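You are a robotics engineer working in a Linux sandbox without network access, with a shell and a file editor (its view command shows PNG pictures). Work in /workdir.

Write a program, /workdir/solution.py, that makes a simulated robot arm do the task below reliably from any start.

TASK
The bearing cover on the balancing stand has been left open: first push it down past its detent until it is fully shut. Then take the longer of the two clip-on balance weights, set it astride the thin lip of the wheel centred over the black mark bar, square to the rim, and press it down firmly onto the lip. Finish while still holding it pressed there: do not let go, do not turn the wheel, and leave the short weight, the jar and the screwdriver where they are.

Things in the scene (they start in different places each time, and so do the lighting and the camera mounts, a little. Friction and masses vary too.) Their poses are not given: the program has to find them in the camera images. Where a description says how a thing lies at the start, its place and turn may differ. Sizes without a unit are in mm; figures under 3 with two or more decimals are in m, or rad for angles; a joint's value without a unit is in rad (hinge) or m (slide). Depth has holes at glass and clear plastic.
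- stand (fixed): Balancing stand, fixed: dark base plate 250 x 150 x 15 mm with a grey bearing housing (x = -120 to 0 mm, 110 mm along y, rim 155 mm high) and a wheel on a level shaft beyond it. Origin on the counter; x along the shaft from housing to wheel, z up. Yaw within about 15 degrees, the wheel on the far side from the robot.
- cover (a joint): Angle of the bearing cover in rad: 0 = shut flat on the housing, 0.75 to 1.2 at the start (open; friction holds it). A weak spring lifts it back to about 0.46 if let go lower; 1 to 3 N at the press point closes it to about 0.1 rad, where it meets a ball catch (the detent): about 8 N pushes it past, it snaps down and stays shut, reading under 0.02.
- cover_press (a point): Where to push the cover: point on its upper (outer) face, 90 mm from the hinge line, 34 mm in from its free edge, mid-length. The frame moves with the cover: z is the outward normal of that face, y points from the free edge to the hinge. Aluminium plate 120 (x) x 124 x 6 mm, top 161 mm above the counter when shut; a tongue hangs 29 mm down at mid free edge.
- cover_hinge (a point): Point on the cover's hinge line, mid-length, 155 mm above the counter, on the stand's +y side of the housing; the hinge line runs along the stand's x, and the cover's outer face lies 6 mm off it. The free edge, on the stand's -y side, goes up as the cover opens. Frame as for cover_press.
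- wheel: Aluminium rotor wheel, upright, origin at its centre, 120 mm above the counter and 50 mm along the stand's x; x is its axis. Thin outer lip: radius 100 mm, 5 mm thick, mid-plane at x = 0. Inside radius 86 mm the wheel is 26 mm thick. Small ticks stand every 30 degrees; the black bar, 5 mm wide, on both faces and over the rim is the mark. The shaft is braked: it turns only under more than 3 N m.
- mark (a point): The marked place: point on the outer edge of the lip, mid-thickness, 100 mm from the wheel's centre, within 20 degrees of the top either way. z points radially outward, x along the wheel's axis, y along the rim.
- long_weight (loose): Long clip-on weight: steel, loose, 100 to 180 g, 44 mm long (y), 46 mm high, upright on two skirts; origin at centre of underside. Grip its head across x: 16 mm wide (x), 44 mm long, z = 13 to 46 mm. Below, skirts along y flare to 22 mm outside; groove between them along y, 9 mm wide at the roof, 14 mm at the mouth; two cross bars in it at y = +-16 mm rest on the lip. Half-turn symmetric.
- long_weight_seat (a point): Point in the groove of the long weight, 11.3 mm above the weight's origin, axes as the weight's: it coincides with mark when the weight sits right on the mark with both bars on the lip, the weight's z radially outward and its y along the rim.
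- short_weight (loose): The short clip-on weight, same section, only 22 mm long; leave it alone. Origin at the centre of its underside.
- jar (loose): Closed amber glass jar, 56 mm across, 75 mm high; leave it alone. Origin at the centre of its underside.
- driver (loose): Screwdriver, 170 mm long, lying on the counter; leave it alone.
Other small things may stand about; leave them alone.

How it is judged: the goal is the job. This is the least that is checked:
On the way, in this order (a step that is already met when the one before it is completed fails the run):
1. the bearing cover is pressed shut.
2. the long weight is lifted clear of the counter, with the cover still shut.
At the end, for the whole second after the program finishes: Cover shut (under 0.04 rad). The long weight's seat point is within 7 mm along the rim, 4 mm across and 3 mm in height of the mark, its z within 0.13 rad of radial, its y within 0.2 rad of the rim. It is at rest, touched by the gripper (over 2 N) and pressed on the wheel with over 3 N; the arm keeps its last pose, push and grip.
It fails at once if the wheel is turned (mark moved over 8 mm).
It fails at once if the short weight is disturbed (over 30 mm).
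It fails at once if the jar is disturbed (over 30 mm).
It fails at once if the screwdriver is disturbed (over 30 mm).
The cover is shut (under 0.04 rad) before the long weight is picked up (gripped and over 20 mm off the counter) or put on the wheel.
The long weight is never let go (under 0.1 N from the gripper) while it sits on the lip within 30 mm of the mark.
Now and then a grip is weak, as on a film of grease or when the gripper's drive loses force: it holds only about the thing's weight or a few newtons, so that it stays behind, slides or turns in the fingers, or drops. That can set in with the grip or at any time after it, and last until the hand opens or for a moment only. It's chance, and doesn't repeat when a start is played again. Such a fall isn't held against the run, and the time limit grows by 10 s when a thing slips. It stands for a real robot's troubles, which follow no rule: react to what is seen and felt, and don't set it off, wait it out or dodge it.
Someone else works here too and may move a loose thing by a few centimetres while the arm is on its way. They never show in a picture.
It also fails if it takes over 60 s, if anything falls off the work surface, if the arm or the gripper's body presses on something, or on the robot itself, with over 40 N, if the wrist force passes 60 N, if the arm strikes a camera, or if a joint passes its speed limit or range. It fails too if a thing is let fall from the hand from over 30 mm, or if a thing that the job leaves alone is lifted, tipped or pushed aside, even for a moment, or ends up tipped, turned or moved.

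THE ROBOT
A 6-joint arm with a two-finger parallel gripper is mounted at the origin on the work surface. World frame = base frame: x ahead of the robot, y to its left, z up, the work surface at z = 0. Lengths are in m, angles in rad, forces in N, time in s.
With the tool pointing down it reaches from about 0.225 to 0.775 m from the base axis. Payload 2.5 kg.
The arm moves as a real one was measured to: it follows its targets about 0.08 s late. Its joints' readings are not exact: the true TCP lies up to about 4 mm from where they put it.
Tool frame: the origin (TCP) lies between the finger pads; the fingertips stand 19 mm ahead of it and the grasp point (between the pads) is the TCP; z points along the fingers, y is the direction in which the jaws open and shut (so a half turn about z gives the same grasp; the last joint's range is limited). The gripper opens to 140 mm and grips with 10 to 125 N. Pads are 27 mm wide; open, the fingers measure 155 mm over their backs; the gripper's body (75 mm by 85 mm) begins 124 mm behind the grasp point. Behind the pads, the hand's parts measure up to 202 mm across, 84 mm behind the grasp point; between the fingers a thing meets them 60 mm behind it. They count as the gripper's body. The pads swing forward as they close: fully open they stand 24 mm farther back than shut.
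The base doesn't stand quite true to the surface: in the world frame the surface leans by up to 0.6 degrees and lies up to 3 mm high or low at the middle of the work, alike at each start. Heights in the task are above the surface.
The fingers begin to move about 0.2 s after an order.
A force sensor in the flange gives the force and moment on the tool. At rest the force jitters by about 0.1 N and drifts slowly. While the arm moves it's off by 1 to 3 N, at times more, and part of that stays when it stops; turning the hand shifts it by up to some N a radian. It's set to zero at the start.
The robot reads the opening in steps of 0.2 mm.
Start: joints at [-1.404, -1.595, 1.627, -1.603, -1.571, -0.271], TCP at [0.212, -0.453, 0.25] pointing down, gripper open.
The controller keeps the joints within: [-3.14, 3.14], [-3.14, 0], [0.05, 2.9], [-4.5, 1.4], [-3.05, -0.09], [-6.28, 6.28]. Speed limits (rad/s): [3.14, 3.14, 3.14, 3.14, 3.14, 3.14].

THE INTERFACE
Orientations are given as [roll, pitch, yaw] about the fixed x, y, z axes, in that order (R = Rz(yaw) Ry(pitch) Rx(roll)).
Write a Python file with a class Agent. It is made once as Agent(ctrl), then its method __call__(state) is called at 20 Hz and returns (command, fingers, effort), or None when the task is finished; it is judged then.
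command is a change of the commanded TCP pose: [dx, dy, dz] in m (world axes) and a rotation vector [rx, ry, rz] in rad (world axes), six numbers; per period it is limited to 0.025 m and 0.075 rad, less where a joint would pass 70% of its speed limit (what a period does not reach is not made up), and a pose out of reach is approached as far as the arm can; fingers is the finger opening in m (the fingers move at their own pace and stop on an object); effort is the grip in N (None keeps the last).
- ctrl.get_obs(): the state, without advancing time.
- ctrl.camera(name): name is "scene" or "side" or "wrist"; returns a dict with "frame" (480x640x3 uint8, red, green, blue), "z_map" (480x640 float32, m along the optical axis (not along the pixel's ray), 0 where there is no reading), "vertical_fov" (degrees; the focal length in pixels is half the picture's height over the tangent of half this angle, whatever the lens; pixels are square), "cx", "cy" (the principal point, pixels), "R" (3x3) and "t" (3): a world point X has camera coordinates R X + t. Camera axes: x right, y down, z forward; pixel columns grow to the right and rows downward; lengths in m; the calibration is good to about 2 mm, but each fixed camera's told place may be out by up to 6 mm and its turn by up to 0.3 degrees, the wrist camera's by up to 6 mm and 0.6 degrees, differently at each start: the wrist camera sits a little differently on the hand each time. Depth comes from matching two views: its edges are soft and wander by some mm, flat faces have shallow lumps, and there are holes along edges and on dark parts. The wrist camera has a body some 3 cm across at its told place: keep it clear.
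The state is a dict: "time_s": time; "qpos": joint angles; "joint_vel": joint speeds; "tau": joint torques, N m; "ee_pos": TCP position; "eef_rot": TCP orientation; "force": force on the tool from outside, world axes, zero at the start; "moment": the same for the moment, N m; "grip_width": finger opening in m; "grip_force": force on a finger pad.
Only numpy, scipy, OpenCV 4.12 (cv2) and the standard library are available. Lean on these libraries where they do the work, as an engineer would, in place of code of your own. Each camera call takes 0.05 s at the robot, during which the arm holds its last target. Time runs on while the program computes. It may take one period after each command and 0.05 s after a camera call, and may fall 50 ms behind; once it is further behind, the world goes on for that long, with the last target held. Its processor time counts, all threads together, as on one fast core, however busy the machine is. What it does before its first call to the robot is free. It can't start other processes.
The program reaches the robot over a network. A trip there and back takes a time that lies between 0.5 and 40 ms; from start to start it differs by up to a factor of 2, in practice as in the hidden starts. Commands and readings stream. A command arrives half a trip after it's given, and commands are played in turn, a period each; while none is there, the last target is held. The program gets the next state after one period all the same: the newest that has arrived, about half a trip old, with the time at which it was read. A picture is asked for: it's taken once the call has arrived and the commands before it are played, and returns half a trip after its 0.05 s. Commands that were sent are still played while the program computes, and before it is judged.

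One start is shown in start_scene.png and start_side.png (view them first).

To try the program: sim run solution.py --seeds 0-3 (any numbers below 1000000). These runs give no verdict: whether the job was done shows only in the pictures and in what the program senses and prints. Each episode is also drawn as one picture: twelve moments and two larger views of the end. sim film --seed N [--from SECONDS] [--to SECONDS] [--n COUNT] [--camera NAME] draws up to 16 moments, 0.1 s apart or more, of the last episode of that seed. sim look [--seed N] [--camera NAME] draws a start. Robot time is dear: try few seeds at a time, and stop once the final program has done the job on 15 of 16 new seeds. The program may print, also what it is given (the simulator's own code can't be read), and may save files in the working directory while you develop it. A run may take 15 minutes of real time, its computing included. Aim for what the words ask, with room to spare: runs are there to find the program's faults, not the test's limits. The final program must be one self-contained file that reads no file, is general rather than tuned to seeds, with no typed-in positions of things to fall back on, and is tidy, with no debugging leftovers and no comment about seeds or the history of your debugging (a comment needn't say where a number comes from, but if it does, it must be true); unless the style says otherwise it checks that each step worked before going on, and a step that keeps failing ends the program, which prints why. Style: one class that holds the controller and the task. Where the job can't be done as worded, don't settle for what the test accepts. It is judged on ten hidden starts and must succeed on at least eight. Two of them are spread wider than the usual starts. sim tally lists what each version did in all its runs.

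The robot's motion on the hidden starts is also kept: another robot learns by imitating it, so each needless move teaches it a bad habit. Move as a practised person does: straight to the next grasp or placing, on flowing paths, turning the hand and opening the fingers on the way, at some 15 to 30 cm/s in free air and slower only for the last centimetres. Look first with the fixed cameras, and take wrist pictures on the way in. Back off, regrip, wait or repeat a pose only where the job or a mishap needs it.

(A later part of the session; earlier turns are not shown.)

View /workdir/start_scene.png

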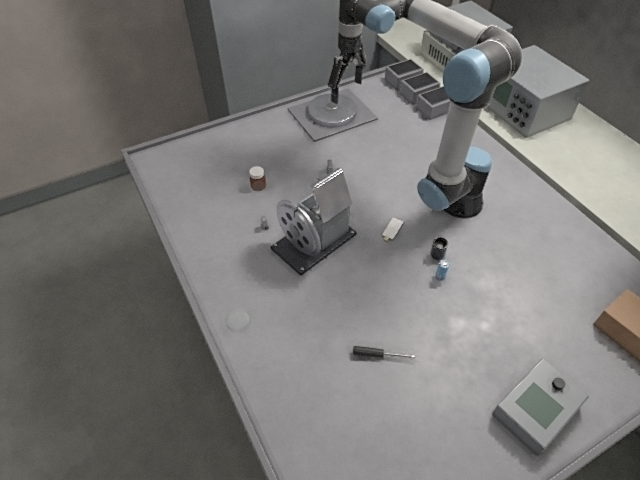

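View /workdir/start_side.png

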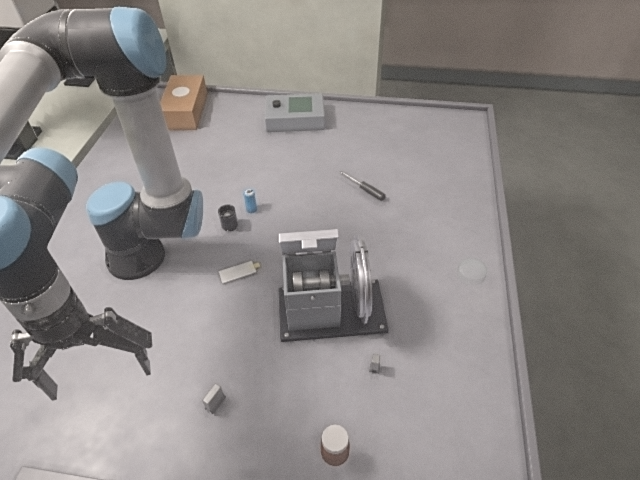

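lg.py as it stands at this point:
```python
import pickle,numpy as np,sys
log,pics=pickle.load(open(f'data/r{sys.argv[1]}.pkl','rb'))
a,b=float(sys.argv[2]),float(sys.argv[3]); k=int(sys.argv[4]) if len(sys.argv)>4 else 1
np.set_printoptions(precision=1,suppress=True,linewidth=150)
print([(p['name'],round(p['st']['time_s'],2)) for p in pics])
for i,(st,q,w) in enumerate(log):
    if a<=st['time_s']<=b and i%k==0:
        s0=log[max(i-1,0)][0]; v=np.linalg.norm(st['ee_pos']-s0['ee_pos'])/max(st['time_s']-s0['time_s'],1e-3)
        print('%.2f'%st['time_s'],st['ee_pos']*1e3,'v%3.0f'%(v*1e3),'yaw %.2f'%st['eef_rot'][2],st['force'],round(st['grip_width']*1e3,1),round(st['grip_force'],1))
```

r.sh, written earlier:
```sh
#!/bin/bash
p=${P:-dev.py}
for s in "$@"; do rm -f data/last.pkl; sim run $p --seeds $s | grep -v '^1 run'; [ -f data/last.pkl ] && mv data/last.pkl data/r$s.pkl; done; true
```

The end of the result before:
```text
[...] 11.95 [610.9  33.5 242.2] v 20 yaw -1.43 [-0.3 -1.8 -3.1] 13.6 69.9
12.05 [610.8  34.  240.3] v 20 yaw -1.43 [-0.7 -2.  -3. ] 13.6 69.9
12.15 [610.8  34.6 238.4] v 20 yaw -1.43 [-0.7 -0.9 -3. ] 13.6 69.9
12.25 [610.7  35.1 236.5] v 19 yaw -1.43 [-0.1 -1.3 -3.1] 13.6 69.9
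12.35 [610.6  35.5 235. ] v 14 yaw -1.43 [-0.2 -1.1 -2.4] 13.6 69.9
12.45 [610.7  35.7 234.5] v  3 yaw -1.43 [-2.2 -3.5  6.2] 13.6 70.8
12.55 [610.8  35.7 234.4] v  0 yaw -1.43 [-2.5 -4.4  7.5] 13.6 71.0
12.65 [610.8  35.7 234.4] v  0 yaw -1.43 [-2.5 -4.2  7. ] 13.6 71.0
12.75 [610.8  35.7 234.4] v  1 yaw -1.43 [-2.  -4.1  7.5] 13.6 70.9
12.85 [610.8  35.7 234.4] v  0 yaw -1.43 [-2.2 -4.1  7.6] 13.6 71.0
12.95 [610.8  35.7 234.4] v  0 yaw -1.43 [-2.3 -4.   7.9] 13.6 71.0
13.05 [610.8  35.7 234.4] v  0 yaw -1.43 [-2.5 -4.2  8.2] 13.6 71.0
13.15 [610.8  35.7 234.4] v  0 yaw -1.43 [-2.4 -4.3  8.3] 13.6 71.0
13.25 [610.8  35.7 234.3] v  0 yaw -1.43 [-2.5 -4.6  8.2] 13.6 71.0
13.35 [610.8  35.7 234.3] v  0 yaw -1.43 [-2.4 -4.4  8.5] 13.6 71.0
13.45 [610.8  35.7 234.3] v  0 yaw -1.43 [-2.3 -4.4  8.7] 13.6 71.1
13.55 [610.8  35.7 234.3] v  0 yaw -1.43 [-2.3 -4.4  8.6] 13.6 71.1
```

```bash
cd /workdir; ./r.sh 1 2 3 4 5 6 7 12
```

```text
seed 1: ran (15.9 s)
  peaks (forces smoothed over 0.04 s; joint_speed as a share of its limit): {'wrist_N': 26.07, 'joint_speed': 0.23}
  printed:
    [ 0.0028 -0.0045 -0.0023] [ 0.5632  0.039  -0.0026  0.2283] -0.047500000000010756 0.5915305986442947
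    held (array([-0.0004,  0.    , -0.0328]), np.float64(-0.006635367286307578)) 0.9310344827586207
    lip shift [0.0003 0.0012] 0.9050505050505051
    end (array([-0.0002,  0.    , -0.0327]), np.float64(-0.009510860817218466)) 0.9411764705882353 force [-3.113   0.0636 11.2784] 11.30206459448715
    err [ 0.1857  0.1629 -0.3828]
seed 1 drawn, picture: /workdir/pics/film_23_1.png
seed 2: ran (16.9 s)
  peaks (forces smoothed over 0.04 s; joint_speed as a share of its limit): {'wrist_N': 32.48, 'joint_speed': 0.36}; upsets: ['long_weight was moved 19 mm at 7.8 s']
  printed:
    [ 0.0048  0.0005 -0.0017] [ 0.4677  0.1307 -0.003  -0.2077] 0.15749999999998487 0.920020045612393
    held (array([-0.0002,  0.    , -0.033 ]), np.float64(0.017168737983356337)) 0.9353448275862069
    lip shift [-0.0007 -0.    ] 0.8789346246973365
    end (array([-0.0004,  0.    , -0.0331]), np.float64(0.015395633493822518)) 0.9448123620309051 force [-2.2074 -2.2472 11.1034] 11.382284039598307
    err [-0.395   0.3472  0.2935]
seed 2 drawn, picture: /workdir/pics/film_24_2.png
seed 3: ran (15.39 s)
  peaks (forces smoothed over 0.04 s; joint_speed as a share of its limit): {'wrist_N': 26.76, 'joint_speed': 0.26}; upsets: ['long_weight was moved 25 mm at 1.3 s']
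  printed:
    [ 0.0001 -0.0004 -0.0042] [ 0.5839  0.084  -0.0025  0.0424] -0.04250000000001086 0.6178131774166937
    held (array([ 0.0001,  0.    , -0.033 ]), np.float64(-0.002870472799486195)) 0.9163090128755365
    lip shift [0.0006 0.0006] 0.8893360160965795
    end (array([ 0.0002,  0.    , -0.0329]), np.float64(-0.0027180078252925337)) 0.9548387096774194 force [-4.1848 -1.0684 11.6929] 11.64456532950881
    err [ 0.0745  0.1612 -0.066 ]
seed 3 drawn, picture: /workdir/pics/film_25_3.png
seed 4: ran (16.58 s)
  peaks (forces smoothed over 0.04 s; joint_speed as a share of its limit): {'wrist_N': 24.49, 'joint_speed': 0.3}
  printed:
    [-0.0005 -0.0005  0.004 ] [ 0.5997  0.1031 -0.0023 -0.2052] -0.0875000000000099 0.7864201611483068
    held (array([-0.0001,  0.    , -0.0327]), np.float64(0.0037861330087123604)) 0.8838862559241706
    lip shift [0.0002 0.0011] 0.8981288981288982
    end (array([ 0.0002,  0.    , -0.0327]), np.float64(-0.005885363262671013)) 0.9110070257611241 force [-1.176  -0.1077 11.3495] 11.275974317677772
    err [-0.1312  0.1774 -0.311 ]
seed 4 drawn, picture: /workdir/pics/film_26_4.png
seed 5: ran (14.85 s)
  peaks (forces smoothed over 0.04 s; joint_speed as a share of its limit): {'wrist_N': 22.58, 'joint_speed': 0.51}
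  printed:
    [-0.0035  0.001   0.0013] [ 0.6326 -0.0097 -0.0029 -0.113 ] -0.08250000000001001 0.6645457537128756
    held (array([ 0.    ,  0.    , -0.0327]), np.float64(0.017687325532542698)) 0.894484412470024
    lip shift [-0.0001  0.0012] 0.9367588932806324
    end (array([-0.0001,  0.    , -0.0327]), np.float64(0.015760525820700824)) 0.9066985645933014 force [-2.5375  0.2635 11.2109] 11.170784538530405
    err [-0.223   0.211   0.1363]
seed 5 drawn, picture: /workdir/pics/film_27_5.png
seed 6: ran (16.24 s)
  peaks (forces smoothed over 0.04 s; joint_speed as a share of its limit): {'wrist_N': 23.53, 'joint_speed': 0.29}
  printed:
    [ 0.0006  0.0012 -0.0066] [ 0.5423  0.1388 -0.0022 -0.0621] 0.0949999999999862 0.9577076788891321
    held (array([ 0.0004,  0.    , -0.0333]), np.float64(-0.01211377774221541)) 0.906183368869936
    lip shift [0.0001 0.0002] 0.9187358916478555
    end (array([ 0.0001,  0.    , -0.033 ]), np.float64(-0.006924480073374844)) 0.9235668789808917 force [-3.4423 -3.1007 11.7966] 12.057178559825154
    err [-0.1505  0.2458 -0.1547]
seed 6 drawn, picture: /workdir/pics/film_28_6.png
seed 7: ran (14.93 s)
  peaks (forces smoothed over 0.04 s; joint_speed as a share of its limit): {'wrist_N': 31.72, 'joint_speed': 0.31}
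  printed:
    [ 0.0008 -0.0019 -0.0028] [ 0.5075  0.0073 -0.003  -0.1318] 0.26249999999998264 0.857877447168975
    held (array([-0.   ,  0.   , -0.034]), np.float64(0.00718014467943019)) 0.9224318658280922
    lip shift [-0.0006  0.0004] 0.9442896935933147
    end (array([-0.0003,  0.    , -0.0325]), np.float64(0.01115053666606474)) 0.9506172839506173 force [ 0.2214 -2.802   8.2434] 8.674273186092503
    err [-0.0535  0.1881  0.3945]
seed 7 drawn, picture: /workdir/pics/film_29_7.png
seed 12: ran (17.41 s)
  peaks (forces smoothed over 0.04 s; joint_speed as a share of its limit): {'wrist_N': 33.82, 'joint_speed': 0.37}
  printed:
    [-0.0015 -0.0011 -0.0051] [ 0.4252  0.2363 -0.0015 -0.1629] -0.19000000000000772 0.8071238338907714
    held (array([-0.0002,  0.    , -0.0329]), np.float64(-0.005352280323824697)) 0.9084967320261438
    lip shift [0.0008 0.0009] 0.9343065693430657
    end (array([-0.0002,  0.    , -0.0329]), np.float64(-0.00928627447798464)) 0.9182795698924732 force [-0.8253  0.8587 11.8493] 11.770845446248337
    err [-0.264   0.1581 -0.2738]
seed 12 drawn, picture: /workdir/pics/film_30_12.png
```

```bash
cd /workdir; python3 lg.py 7 8.2 15 2; python3 lg.py 12 5 7 1 | head -30; python3 lg.py 2 4.3 6 1
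```

```text
[('wrist', 0.0), ('side', 0.0), ('scene', 0.0), ('wrist', 5.28), ('wrist', 6.9), ('wrist', 7.63), ('wrist', 10.72), ('wrist', 13.39), ('wrist', 13.39), ('side', 13.39)]
8.27 [ 623.  -287.6   54.1] v 80 yaw -1.58 [ 0.6 -1.8  0.2] 42.1 0.0
8.37 [ 623.  -287.6   46.1] v 80 yaw -1.58 [ 1.4 -1.6 -1. ] 42.1 0.0
8.47 [ 622.9 -287.6   38.6] v 72 yaw -1.58 [ 0.7 -0.9 -0.2] 42.1 0.0
8.57 [ 622.9 -287.6   33.5] v 43 yaw -1.58 [ 0.3 -1.5  0.2] 42.1 0.0
8.67 [ 622.9 -287.6   31.7] v 11 yaw -1.58 [ 0.2 -1.7  0.2] 38.0 0.0
8.77 [ 623.  -287.6   31.6] v  1 yaw -1.58 [-1.3 -1.1  8.9] 14.3 47.7
8.87 [ 623.  -287.7   31.9] v  2 yaw -1.58 [ 0.6 -1.6 -0.3] 13.6 70.0
8.97 [ 622.7 -287.4   34.2] v 37 yaw -1.58 [ 0.5 -0.9 -2.3] 13.6 70.0
9.07 [ 622.6 -287.4   44.5] v126 yaw -1.58 [-0.2 -1.  -3. ] 15.2 25.9
9.17 [ 622.8 -287.5   62.3] v191 yaw -1.58 [ 1.8 -1.4 -2.9] 15.2 22.0
9.27 [ 622.7 -286.9   82.4] v202 yaw -1.58 [ 1.  -1.9 -3. ] 15.2 21.9
9.37 [ 621.3 -281.9  102.8] v215 yaw -1.58 [ 0.6 -2.8 -1.4] 15.2 21.9
9.47 [ 617.8 -269.9  123.5] v251 yaw -1.59 [-0.1 -2.5 -2.4] 15.2 21.9
9.57 [ 613.3 -254.2  144.5] v269 yaw -1.60 [ 0.2 -0.5 -1.2] 15.2 21.9
9.67 [ 608.6 -237.9  165.6] v271 yaw -1.61 [ 0.2 -1.2 -1.1] 15.2 21.9
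9.77 [ 603.9 -221.6  186.6] v270 yaw -1.62 [ 0.8 -1.9 -1.8] 15.2 21.9
9.87 [ 599.2 -205.3  207.6] v270 yaw -1.63 [ 0.8 -0.4 -1.5] 15.2 21.9
9.97 [ 594.5 -189.   228.6] v270 yaw -1.64 [ 1.  -2.9 -1. ] 15.2 21.9
10.07 [ 589.8 -172.7  249.6] v269 yaw -1.65 [ 0.4 -2.6 -2.4] 15.2 21.9
10.17 [ 585.  -155.7  268.8] v256 yaw -1.66 [ 0.2 -2.8 -0.2] 15.2 21.9
10.27 [ 579.3 -135.9  280.5] v235 yaw -1.67 [ 0.8 -2.2  0.7] 15.2 21.9
10.37 [ 572.4 -112.2  282.3] v256 yaw -1.68 [-1.1 -2.1 -0.6] 15.2 21.9
10.47 [564.9 -86.6 279.3] v269 yaw -1.69 [ 1.  -2.5 -1.8] 15.2 21.9
10.57 [558.  -62.8 276.1] v238 yaw -1.69 [-0.3 -1.6 -0.1] 15.2 21.9
10.67 [553.3 -47.  274.1] v138 yaw -1.70 [-0.5 -0.6 -0.6] 15.2 21.9
10.84 [551.5 -40.8 273.2] v 19 yaw -1.70 [-0.3 -2.4 -0.8] 15.2 21.9
10.94 [551.6 -40.8 272.8] v  5 yaw -1.70 [ 0.4 -2.5 -0.7] 15.2 21.9
11.04 [551.6 -40.2 270.7] v 30 yaw -1.70 [ 0.1 -1.7 -0.8] 15.2 21.9
11.14 [551.7 -38.8 265.8] v 58 yaw -1.70 [ 0.3 -2.1 -1.6] 15.2 21.9
11.24 [551.7 -37.  259.4] v 68 yaw -1.70 [ 0.1 -2.4 -0.7] 15.2 21.9
11.34 [551.7 -35.3 253.5] v 58 yaw -1.70 [ 1.  -2.7 -0.9] 15.2 21.9
11.44 [551.8 -34.2 249.5] v 36 yaw -1.70 [ 0.4 -2.9 -1.3] 15.2 21.9
11.54 [551.9 -33.5 247.1] v 23 yaw -1.70 [ 0.6 -2.8 -1.3] 15.2 21.9
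11.64 [552.  -33.  245.1] v 20 yaw -1.70 [ 0.9 -2.5 -0.2] 15.2 21.9
11.74 [552.  -32.5 243.2] v 20 yaw -1.70 [ 0.2 -3.1 -0.9] 15.2 21.9
11.84 [552.1 -32.  241.3] v 20 yaw -1.70 [ 0.3 -2.6 -1.1] 15.2 21.9
11.94 [552.2 -31.5 239.4] v 19 yaw -1.70 [ 0.3 -2.4 -1.2] 15.2 21.9
12.04 [552.2 -31.1 237.9] v 15 yaw -1.70 [ 0.6 -2.1 -1.7] 15.2 21.9
12.14 [552.2 -30.8 236.9] v 10 yaw -1.70 [ 0.4 -2.3 -1.2] 15.2 21.9
12.24 [552.4 -30.7 236.3] v  5 yaw -1.70 [ 0.1 -3.3  2.9] 15.2 22.1
12.34 [552.4 -30.6 235.8] v  4 yaw -1.70 [-0.3 -3.4  3.9] 15.2 21.9
12.44 [552.4 -30.5 235.7] v  0 yaw -1.70 [-0.5 -3.6  4. ] 15.2 21.9
12.54 [552.5 -30.5 235.7] v  1 yaw -1.70 [-0.6 -3.8  4.1] 15.2 21.9
12.64 [552.5 -30.5 235.6] v  1 yaw -1.70 [-0.5 -3.4  4.7] 15.2 21.8
12.74 [552.5 -30.5 235.5] v  1 yaw -1.70 [-0.3 -3.4  5.3] 15.2 21.8
12.84 [552.5 -30.4 235.3] v  1 yaw -1.70 [-0.4 -3.4  5.6] 15.2 21.7
12.94 [552.5 -30.4 235.3] v  1 yaw -1.70 [-0.8 -3.6  5.8] 15.2 21.7
13.04 [552.5 -30.4 235.2] v  1 yaw -1.70 [-0.8 -3.6  6.2] 15.2 21.6
13.14 [552.5 -30.4 235.1] v  1 yaw -1.70 [-0.9 -3.6  6.4] 15.2 21.6
13.24 [552.6 -30.4 235. ] v  1 yaw -1.70 [-0.7 -3.9  7. ] 15.2 21.6
13.34 [552.6 -30.4 234.9] v  1 yaw -1.70 [-0.9 -4.   7.1] 15.2 21.5
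[('wrist', 0.0), ('side', 0.0), ('scene', 0.0), ('wrist', 5.95), ('wrist', 8.29), ('wrist', 9.08), ('wrist', 13.08), ('wrist', 15.82), ('wrist', 15.82), ('side', 15.82)]
5.00 [358.9 227.5 182.9] v 11 yaw -1.73 [-0.7  0.6  0.9] 0.0 0.3
5.05 [358.9 227.5 182.3] v 12 yaw -1.73 [-0.7  1.3  0.5] 0.0 0.0
5.10 [358.9 227.5 181.8] v 11 yaw -1.73 [-0.9  0.9  0.1] 0.0 0.0
5.15 [358.9 227.5 181.2] v 11 yaw -1.73 [-1.2  1.5  2.7] 0.0 1.4
5.20 [358.9 227.4 180.7] v  9 yaw -1.73 [-2.   0.7  3.6] 0.0 1.5
5.25 [359.  227.4 180.3] v  8 yaw -1.73 [-4.4  0.  12.4] 0.0 6.1
5.30 [359.1 227.4 180.1] v  4 yaw -1.73 [-7.7 -0.9 20. ] 0.0 9.9
5.35 [359.1 227.4 180. ] v  4 yaw -1.73 [-10.4  -1.9  27.7] 0.0 13.7
5.40 [359.2 227.4 179.9] v  2 yaw -1.73 [-12.6  -2.7  32.7] 0.0 16.1
5.45 [359.2 227.4 179.9] v  0 yaw -1.73 [-12.7  -2.7  32.2] 0.0 16.0
5.50 [359.1 227.4 179.9] v  1 yaw -1.73 [-11.7  -2.6  29.6] 0.0 14.7
5.55 [359.  227.4 180.2] v  6 yaw -1.73 [-8.2 -0.8 18.7] 0.0 9.2
5.60 [358.8 227.4 181.1] v 18 yaw -1.73 [-0.5  1.4 -0.8] 0.0 0.5
5.65 [358.6 227.3 183.9] v 56 yaw -1.73 [-0.6  1.3 -2.7] 0.0 0.0
5.70 [358.6 227.2 189.3] v108 yaw -1.73 [-0.5  1.3 -3. ] 0.0 0.0
5.75 [358.7 227.2 197. ] v154 yaw -1.73 [-0.9  1.  -1.5] 0.0 0.0
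5.80 [358.8 227.2 206.1] v183 yaw -1.73 [-0.9  1.5 -0. ] 0.0 0.0
5.85 [358.9 227.2 215.9] v196 yaw -1.73 [0.2 0.  0.7] 0.0 0.0
5.90 [359.  227.1 225.6] v193 yaw -1.73 [-0.5  1.6 -0.5] 0.0 0.0
5.95 [359.  227.1 234.3] v174 yaw -1.73 [0.2 1.2 0.8] 0.0 0.0
6.09 [359.1 227.1 247.1] v 91 yaw -1.73 [0.1 0.9 1.4] 0.0 0.0
6.14 [359.  226.9 247.8] v 13 yaw -1.73 [-0.5  1.3 -0.3] 0.0 0.0
6.19 [359.2 226.4 248.9] v 25 yaw -1.73 [-1.2  2.1  0.5] 0.0 0.0
6.24 [360.3 224.6 249.8] v 46 yaw -1.74 [-1.8  2.4  0.7] 0.0 0.0
6.29 [362.8 220.8 250.2] v 92 yaw -1.74 [-2.6  3.   0.4] 0.9 0.0
6.34 [366.8 214.3 250.4] v152 yaw -1.75 [-1.3  2.9 -0.2] 12.0 0.0
6.39 [372.3 205.6 250.6] v208 yaw -1.76 [-1.1  2.1 -0. ] 24.4 0.0
6.44 [378.9 195.2 250.9] v246 yaw -1.78 [-1.3  0.8 -1.2] 37.0 0.0
6.49 [385.9 184.  251.2] v264 yaw -1.79 [-0.2  0.7 -0.7] 41.9 0.0
[('wrist', 0.0), ('side', 0.0), ('scene', 0.0), ('wrist', 5.86), ('wrist', 8.13), ('wrist', 8.92), ('wrist', 12.74), ('wrist', 15.38), ('wrist', 15.38), ('side', 15.38)]
4.31 [410.7 127.9 193.6] v 45 yaw -1.73 [-2.9 -1.4  3.1] 0.0 1.4
4.36 [410.6 127.5 191.6] v 39 yaw -1.73 [-3.4 -1.5  2.9] 0.0 1.4
4.41 [410.6 127.2 189.9] v 35 yaw -1.73 [-2.8 -1.   3.4] 0.0 1.4
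4.46 [410.7 126.9 188.7] v 25 yaw -1.73 [-5.2 -0.2  9.9] 0.0 4.4
4.51 [410.6 126.8 187.6] v 21 yaw -1.73 [-5.3 -0.3  8.6] 0.0 4.0
4.56 [410.6 126.6 186.7] v 18 yaw -1.73 [-4.6 -0.9  7.7] 0.0 3.5
4.61 [410.5 126.6 186. ] v 14 yaw -1.73 [-4.4 -1.7  7. ] 0.0 3.0
4.66 [410.5 126.5 185.4] v 13 yaw -1.73 [-4.3 -1.7  6. ] 0.0 2.6
4.71 [410.5 126.4 184.8] v 12 yaw -1.73 [-4.1 -2.5  5.3] 0.0 2.1
4.76 [410.5 126.4 184.2] v 12 yaw -1.73 [-3.1 -2.1  3.7] 0.0 1.7
4.81 [410.5 126.4 183.6] v 11 yaw -1.73 [-2.1 -1.5  2.4] 0.0 1.2
4.86 [410.6 126.4 183.1] v 11 yaw -1.73 [-1.  -1.8  1.6] 0.0 0.8
4.91 [410.6 126.4 182.5] v 11 yaw -1.73 [-0.8 -1.5  0.8] 0.0 0.3
4.96 [410.7 126.4 181.9] v 11 yaw -1.73 [-0.7 -1.2 -0.1] 0.0 0.0
5.01 [410.7 126.4 181.4] v 11 yaw -1.73 [-0.3 -1.2 -0.2] 0.0 0.0
5.06 [410.7 126.4 180.8] v 11 yaw -1.73 [-1.1 -0.9  3.1] 0.0 1.5
5.11 [410.7 126.4 180.4] v  9 yaw -1.73 [-1.4 -1.6  2.9] 0.0 1.6
5.16 [410.8 126.3 180. ] v  7 yaw -1.73 [-5.4 -1.2 13.9] 0.0 6.8
5.21 [410.8 126.3 179.8] v  4 yaw -1.73 [-8.4 -1.5 21.5] 0.0 10.5
5.26 [410.9 126.3 179.7] v  4 yaw -1.73 [-11.3  -1.4  28.9] 0.0 14.4
5.31 [410.9 126.3 179.6] v  1 yaw -1.73 [-12.8  -1.2  31.4] 0.0 15.6
5.36 [410.9 126.3 179.6] v  0 yaw -1.73 [-12.6  -1.6  30.8] 0.0 15.3
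5.41 [410.9 126.3 179.7] v  2 yaw -1.73 [-11.2  -1.   26.9] 0.0 13.3
5.46 [410.8 126.3 180.1] v  9 yaw -1.73 [-5.3 -0.9  9.7] 0.0 5.0
5.51 [410.5 126.4 181.5] v 27 yaw -1.73 [-1.9 -1.4 -1.2] 0.0 0.0
5.56 [410.4 126.3 185.2] v 74 yaw -1.73 [-1.8 -0.4 -0.9] 0.0 0.0
5.61 [410.4 126.2 191.4] v125 yaw -1.73 [-1.  -0.7 -1.2] 0.0 0.0
5.66 [410.4 126.2 199.7] v165 yaw -1.73 [-1.  -1.4 -1.8] 0.0 0.0
5.71 [410.6 126.1 209.2] v189 yaw -1.73 [ 0.4 -1.8 -0.2] 0.0 0.0
5.76 [410.7 126.1 219. ] v197 yaw -1.73 [-0.2 -1.9  0.6] 0.0 0.0
5.81 [410.7 126.  228.4] v189 yaw -1.73 [-0.7 -1.  -0.6] 0.0 0.0
5.86 [410.8 126.  236.7] v165 yaw -1.73 [-1.1 -2.4  0.8] 0.0 0.0
5.98 [410.9 125.9 247.1] v 83 yaw -1.73 [-0.8 -0.9  0.4] 0.0 0.0
```

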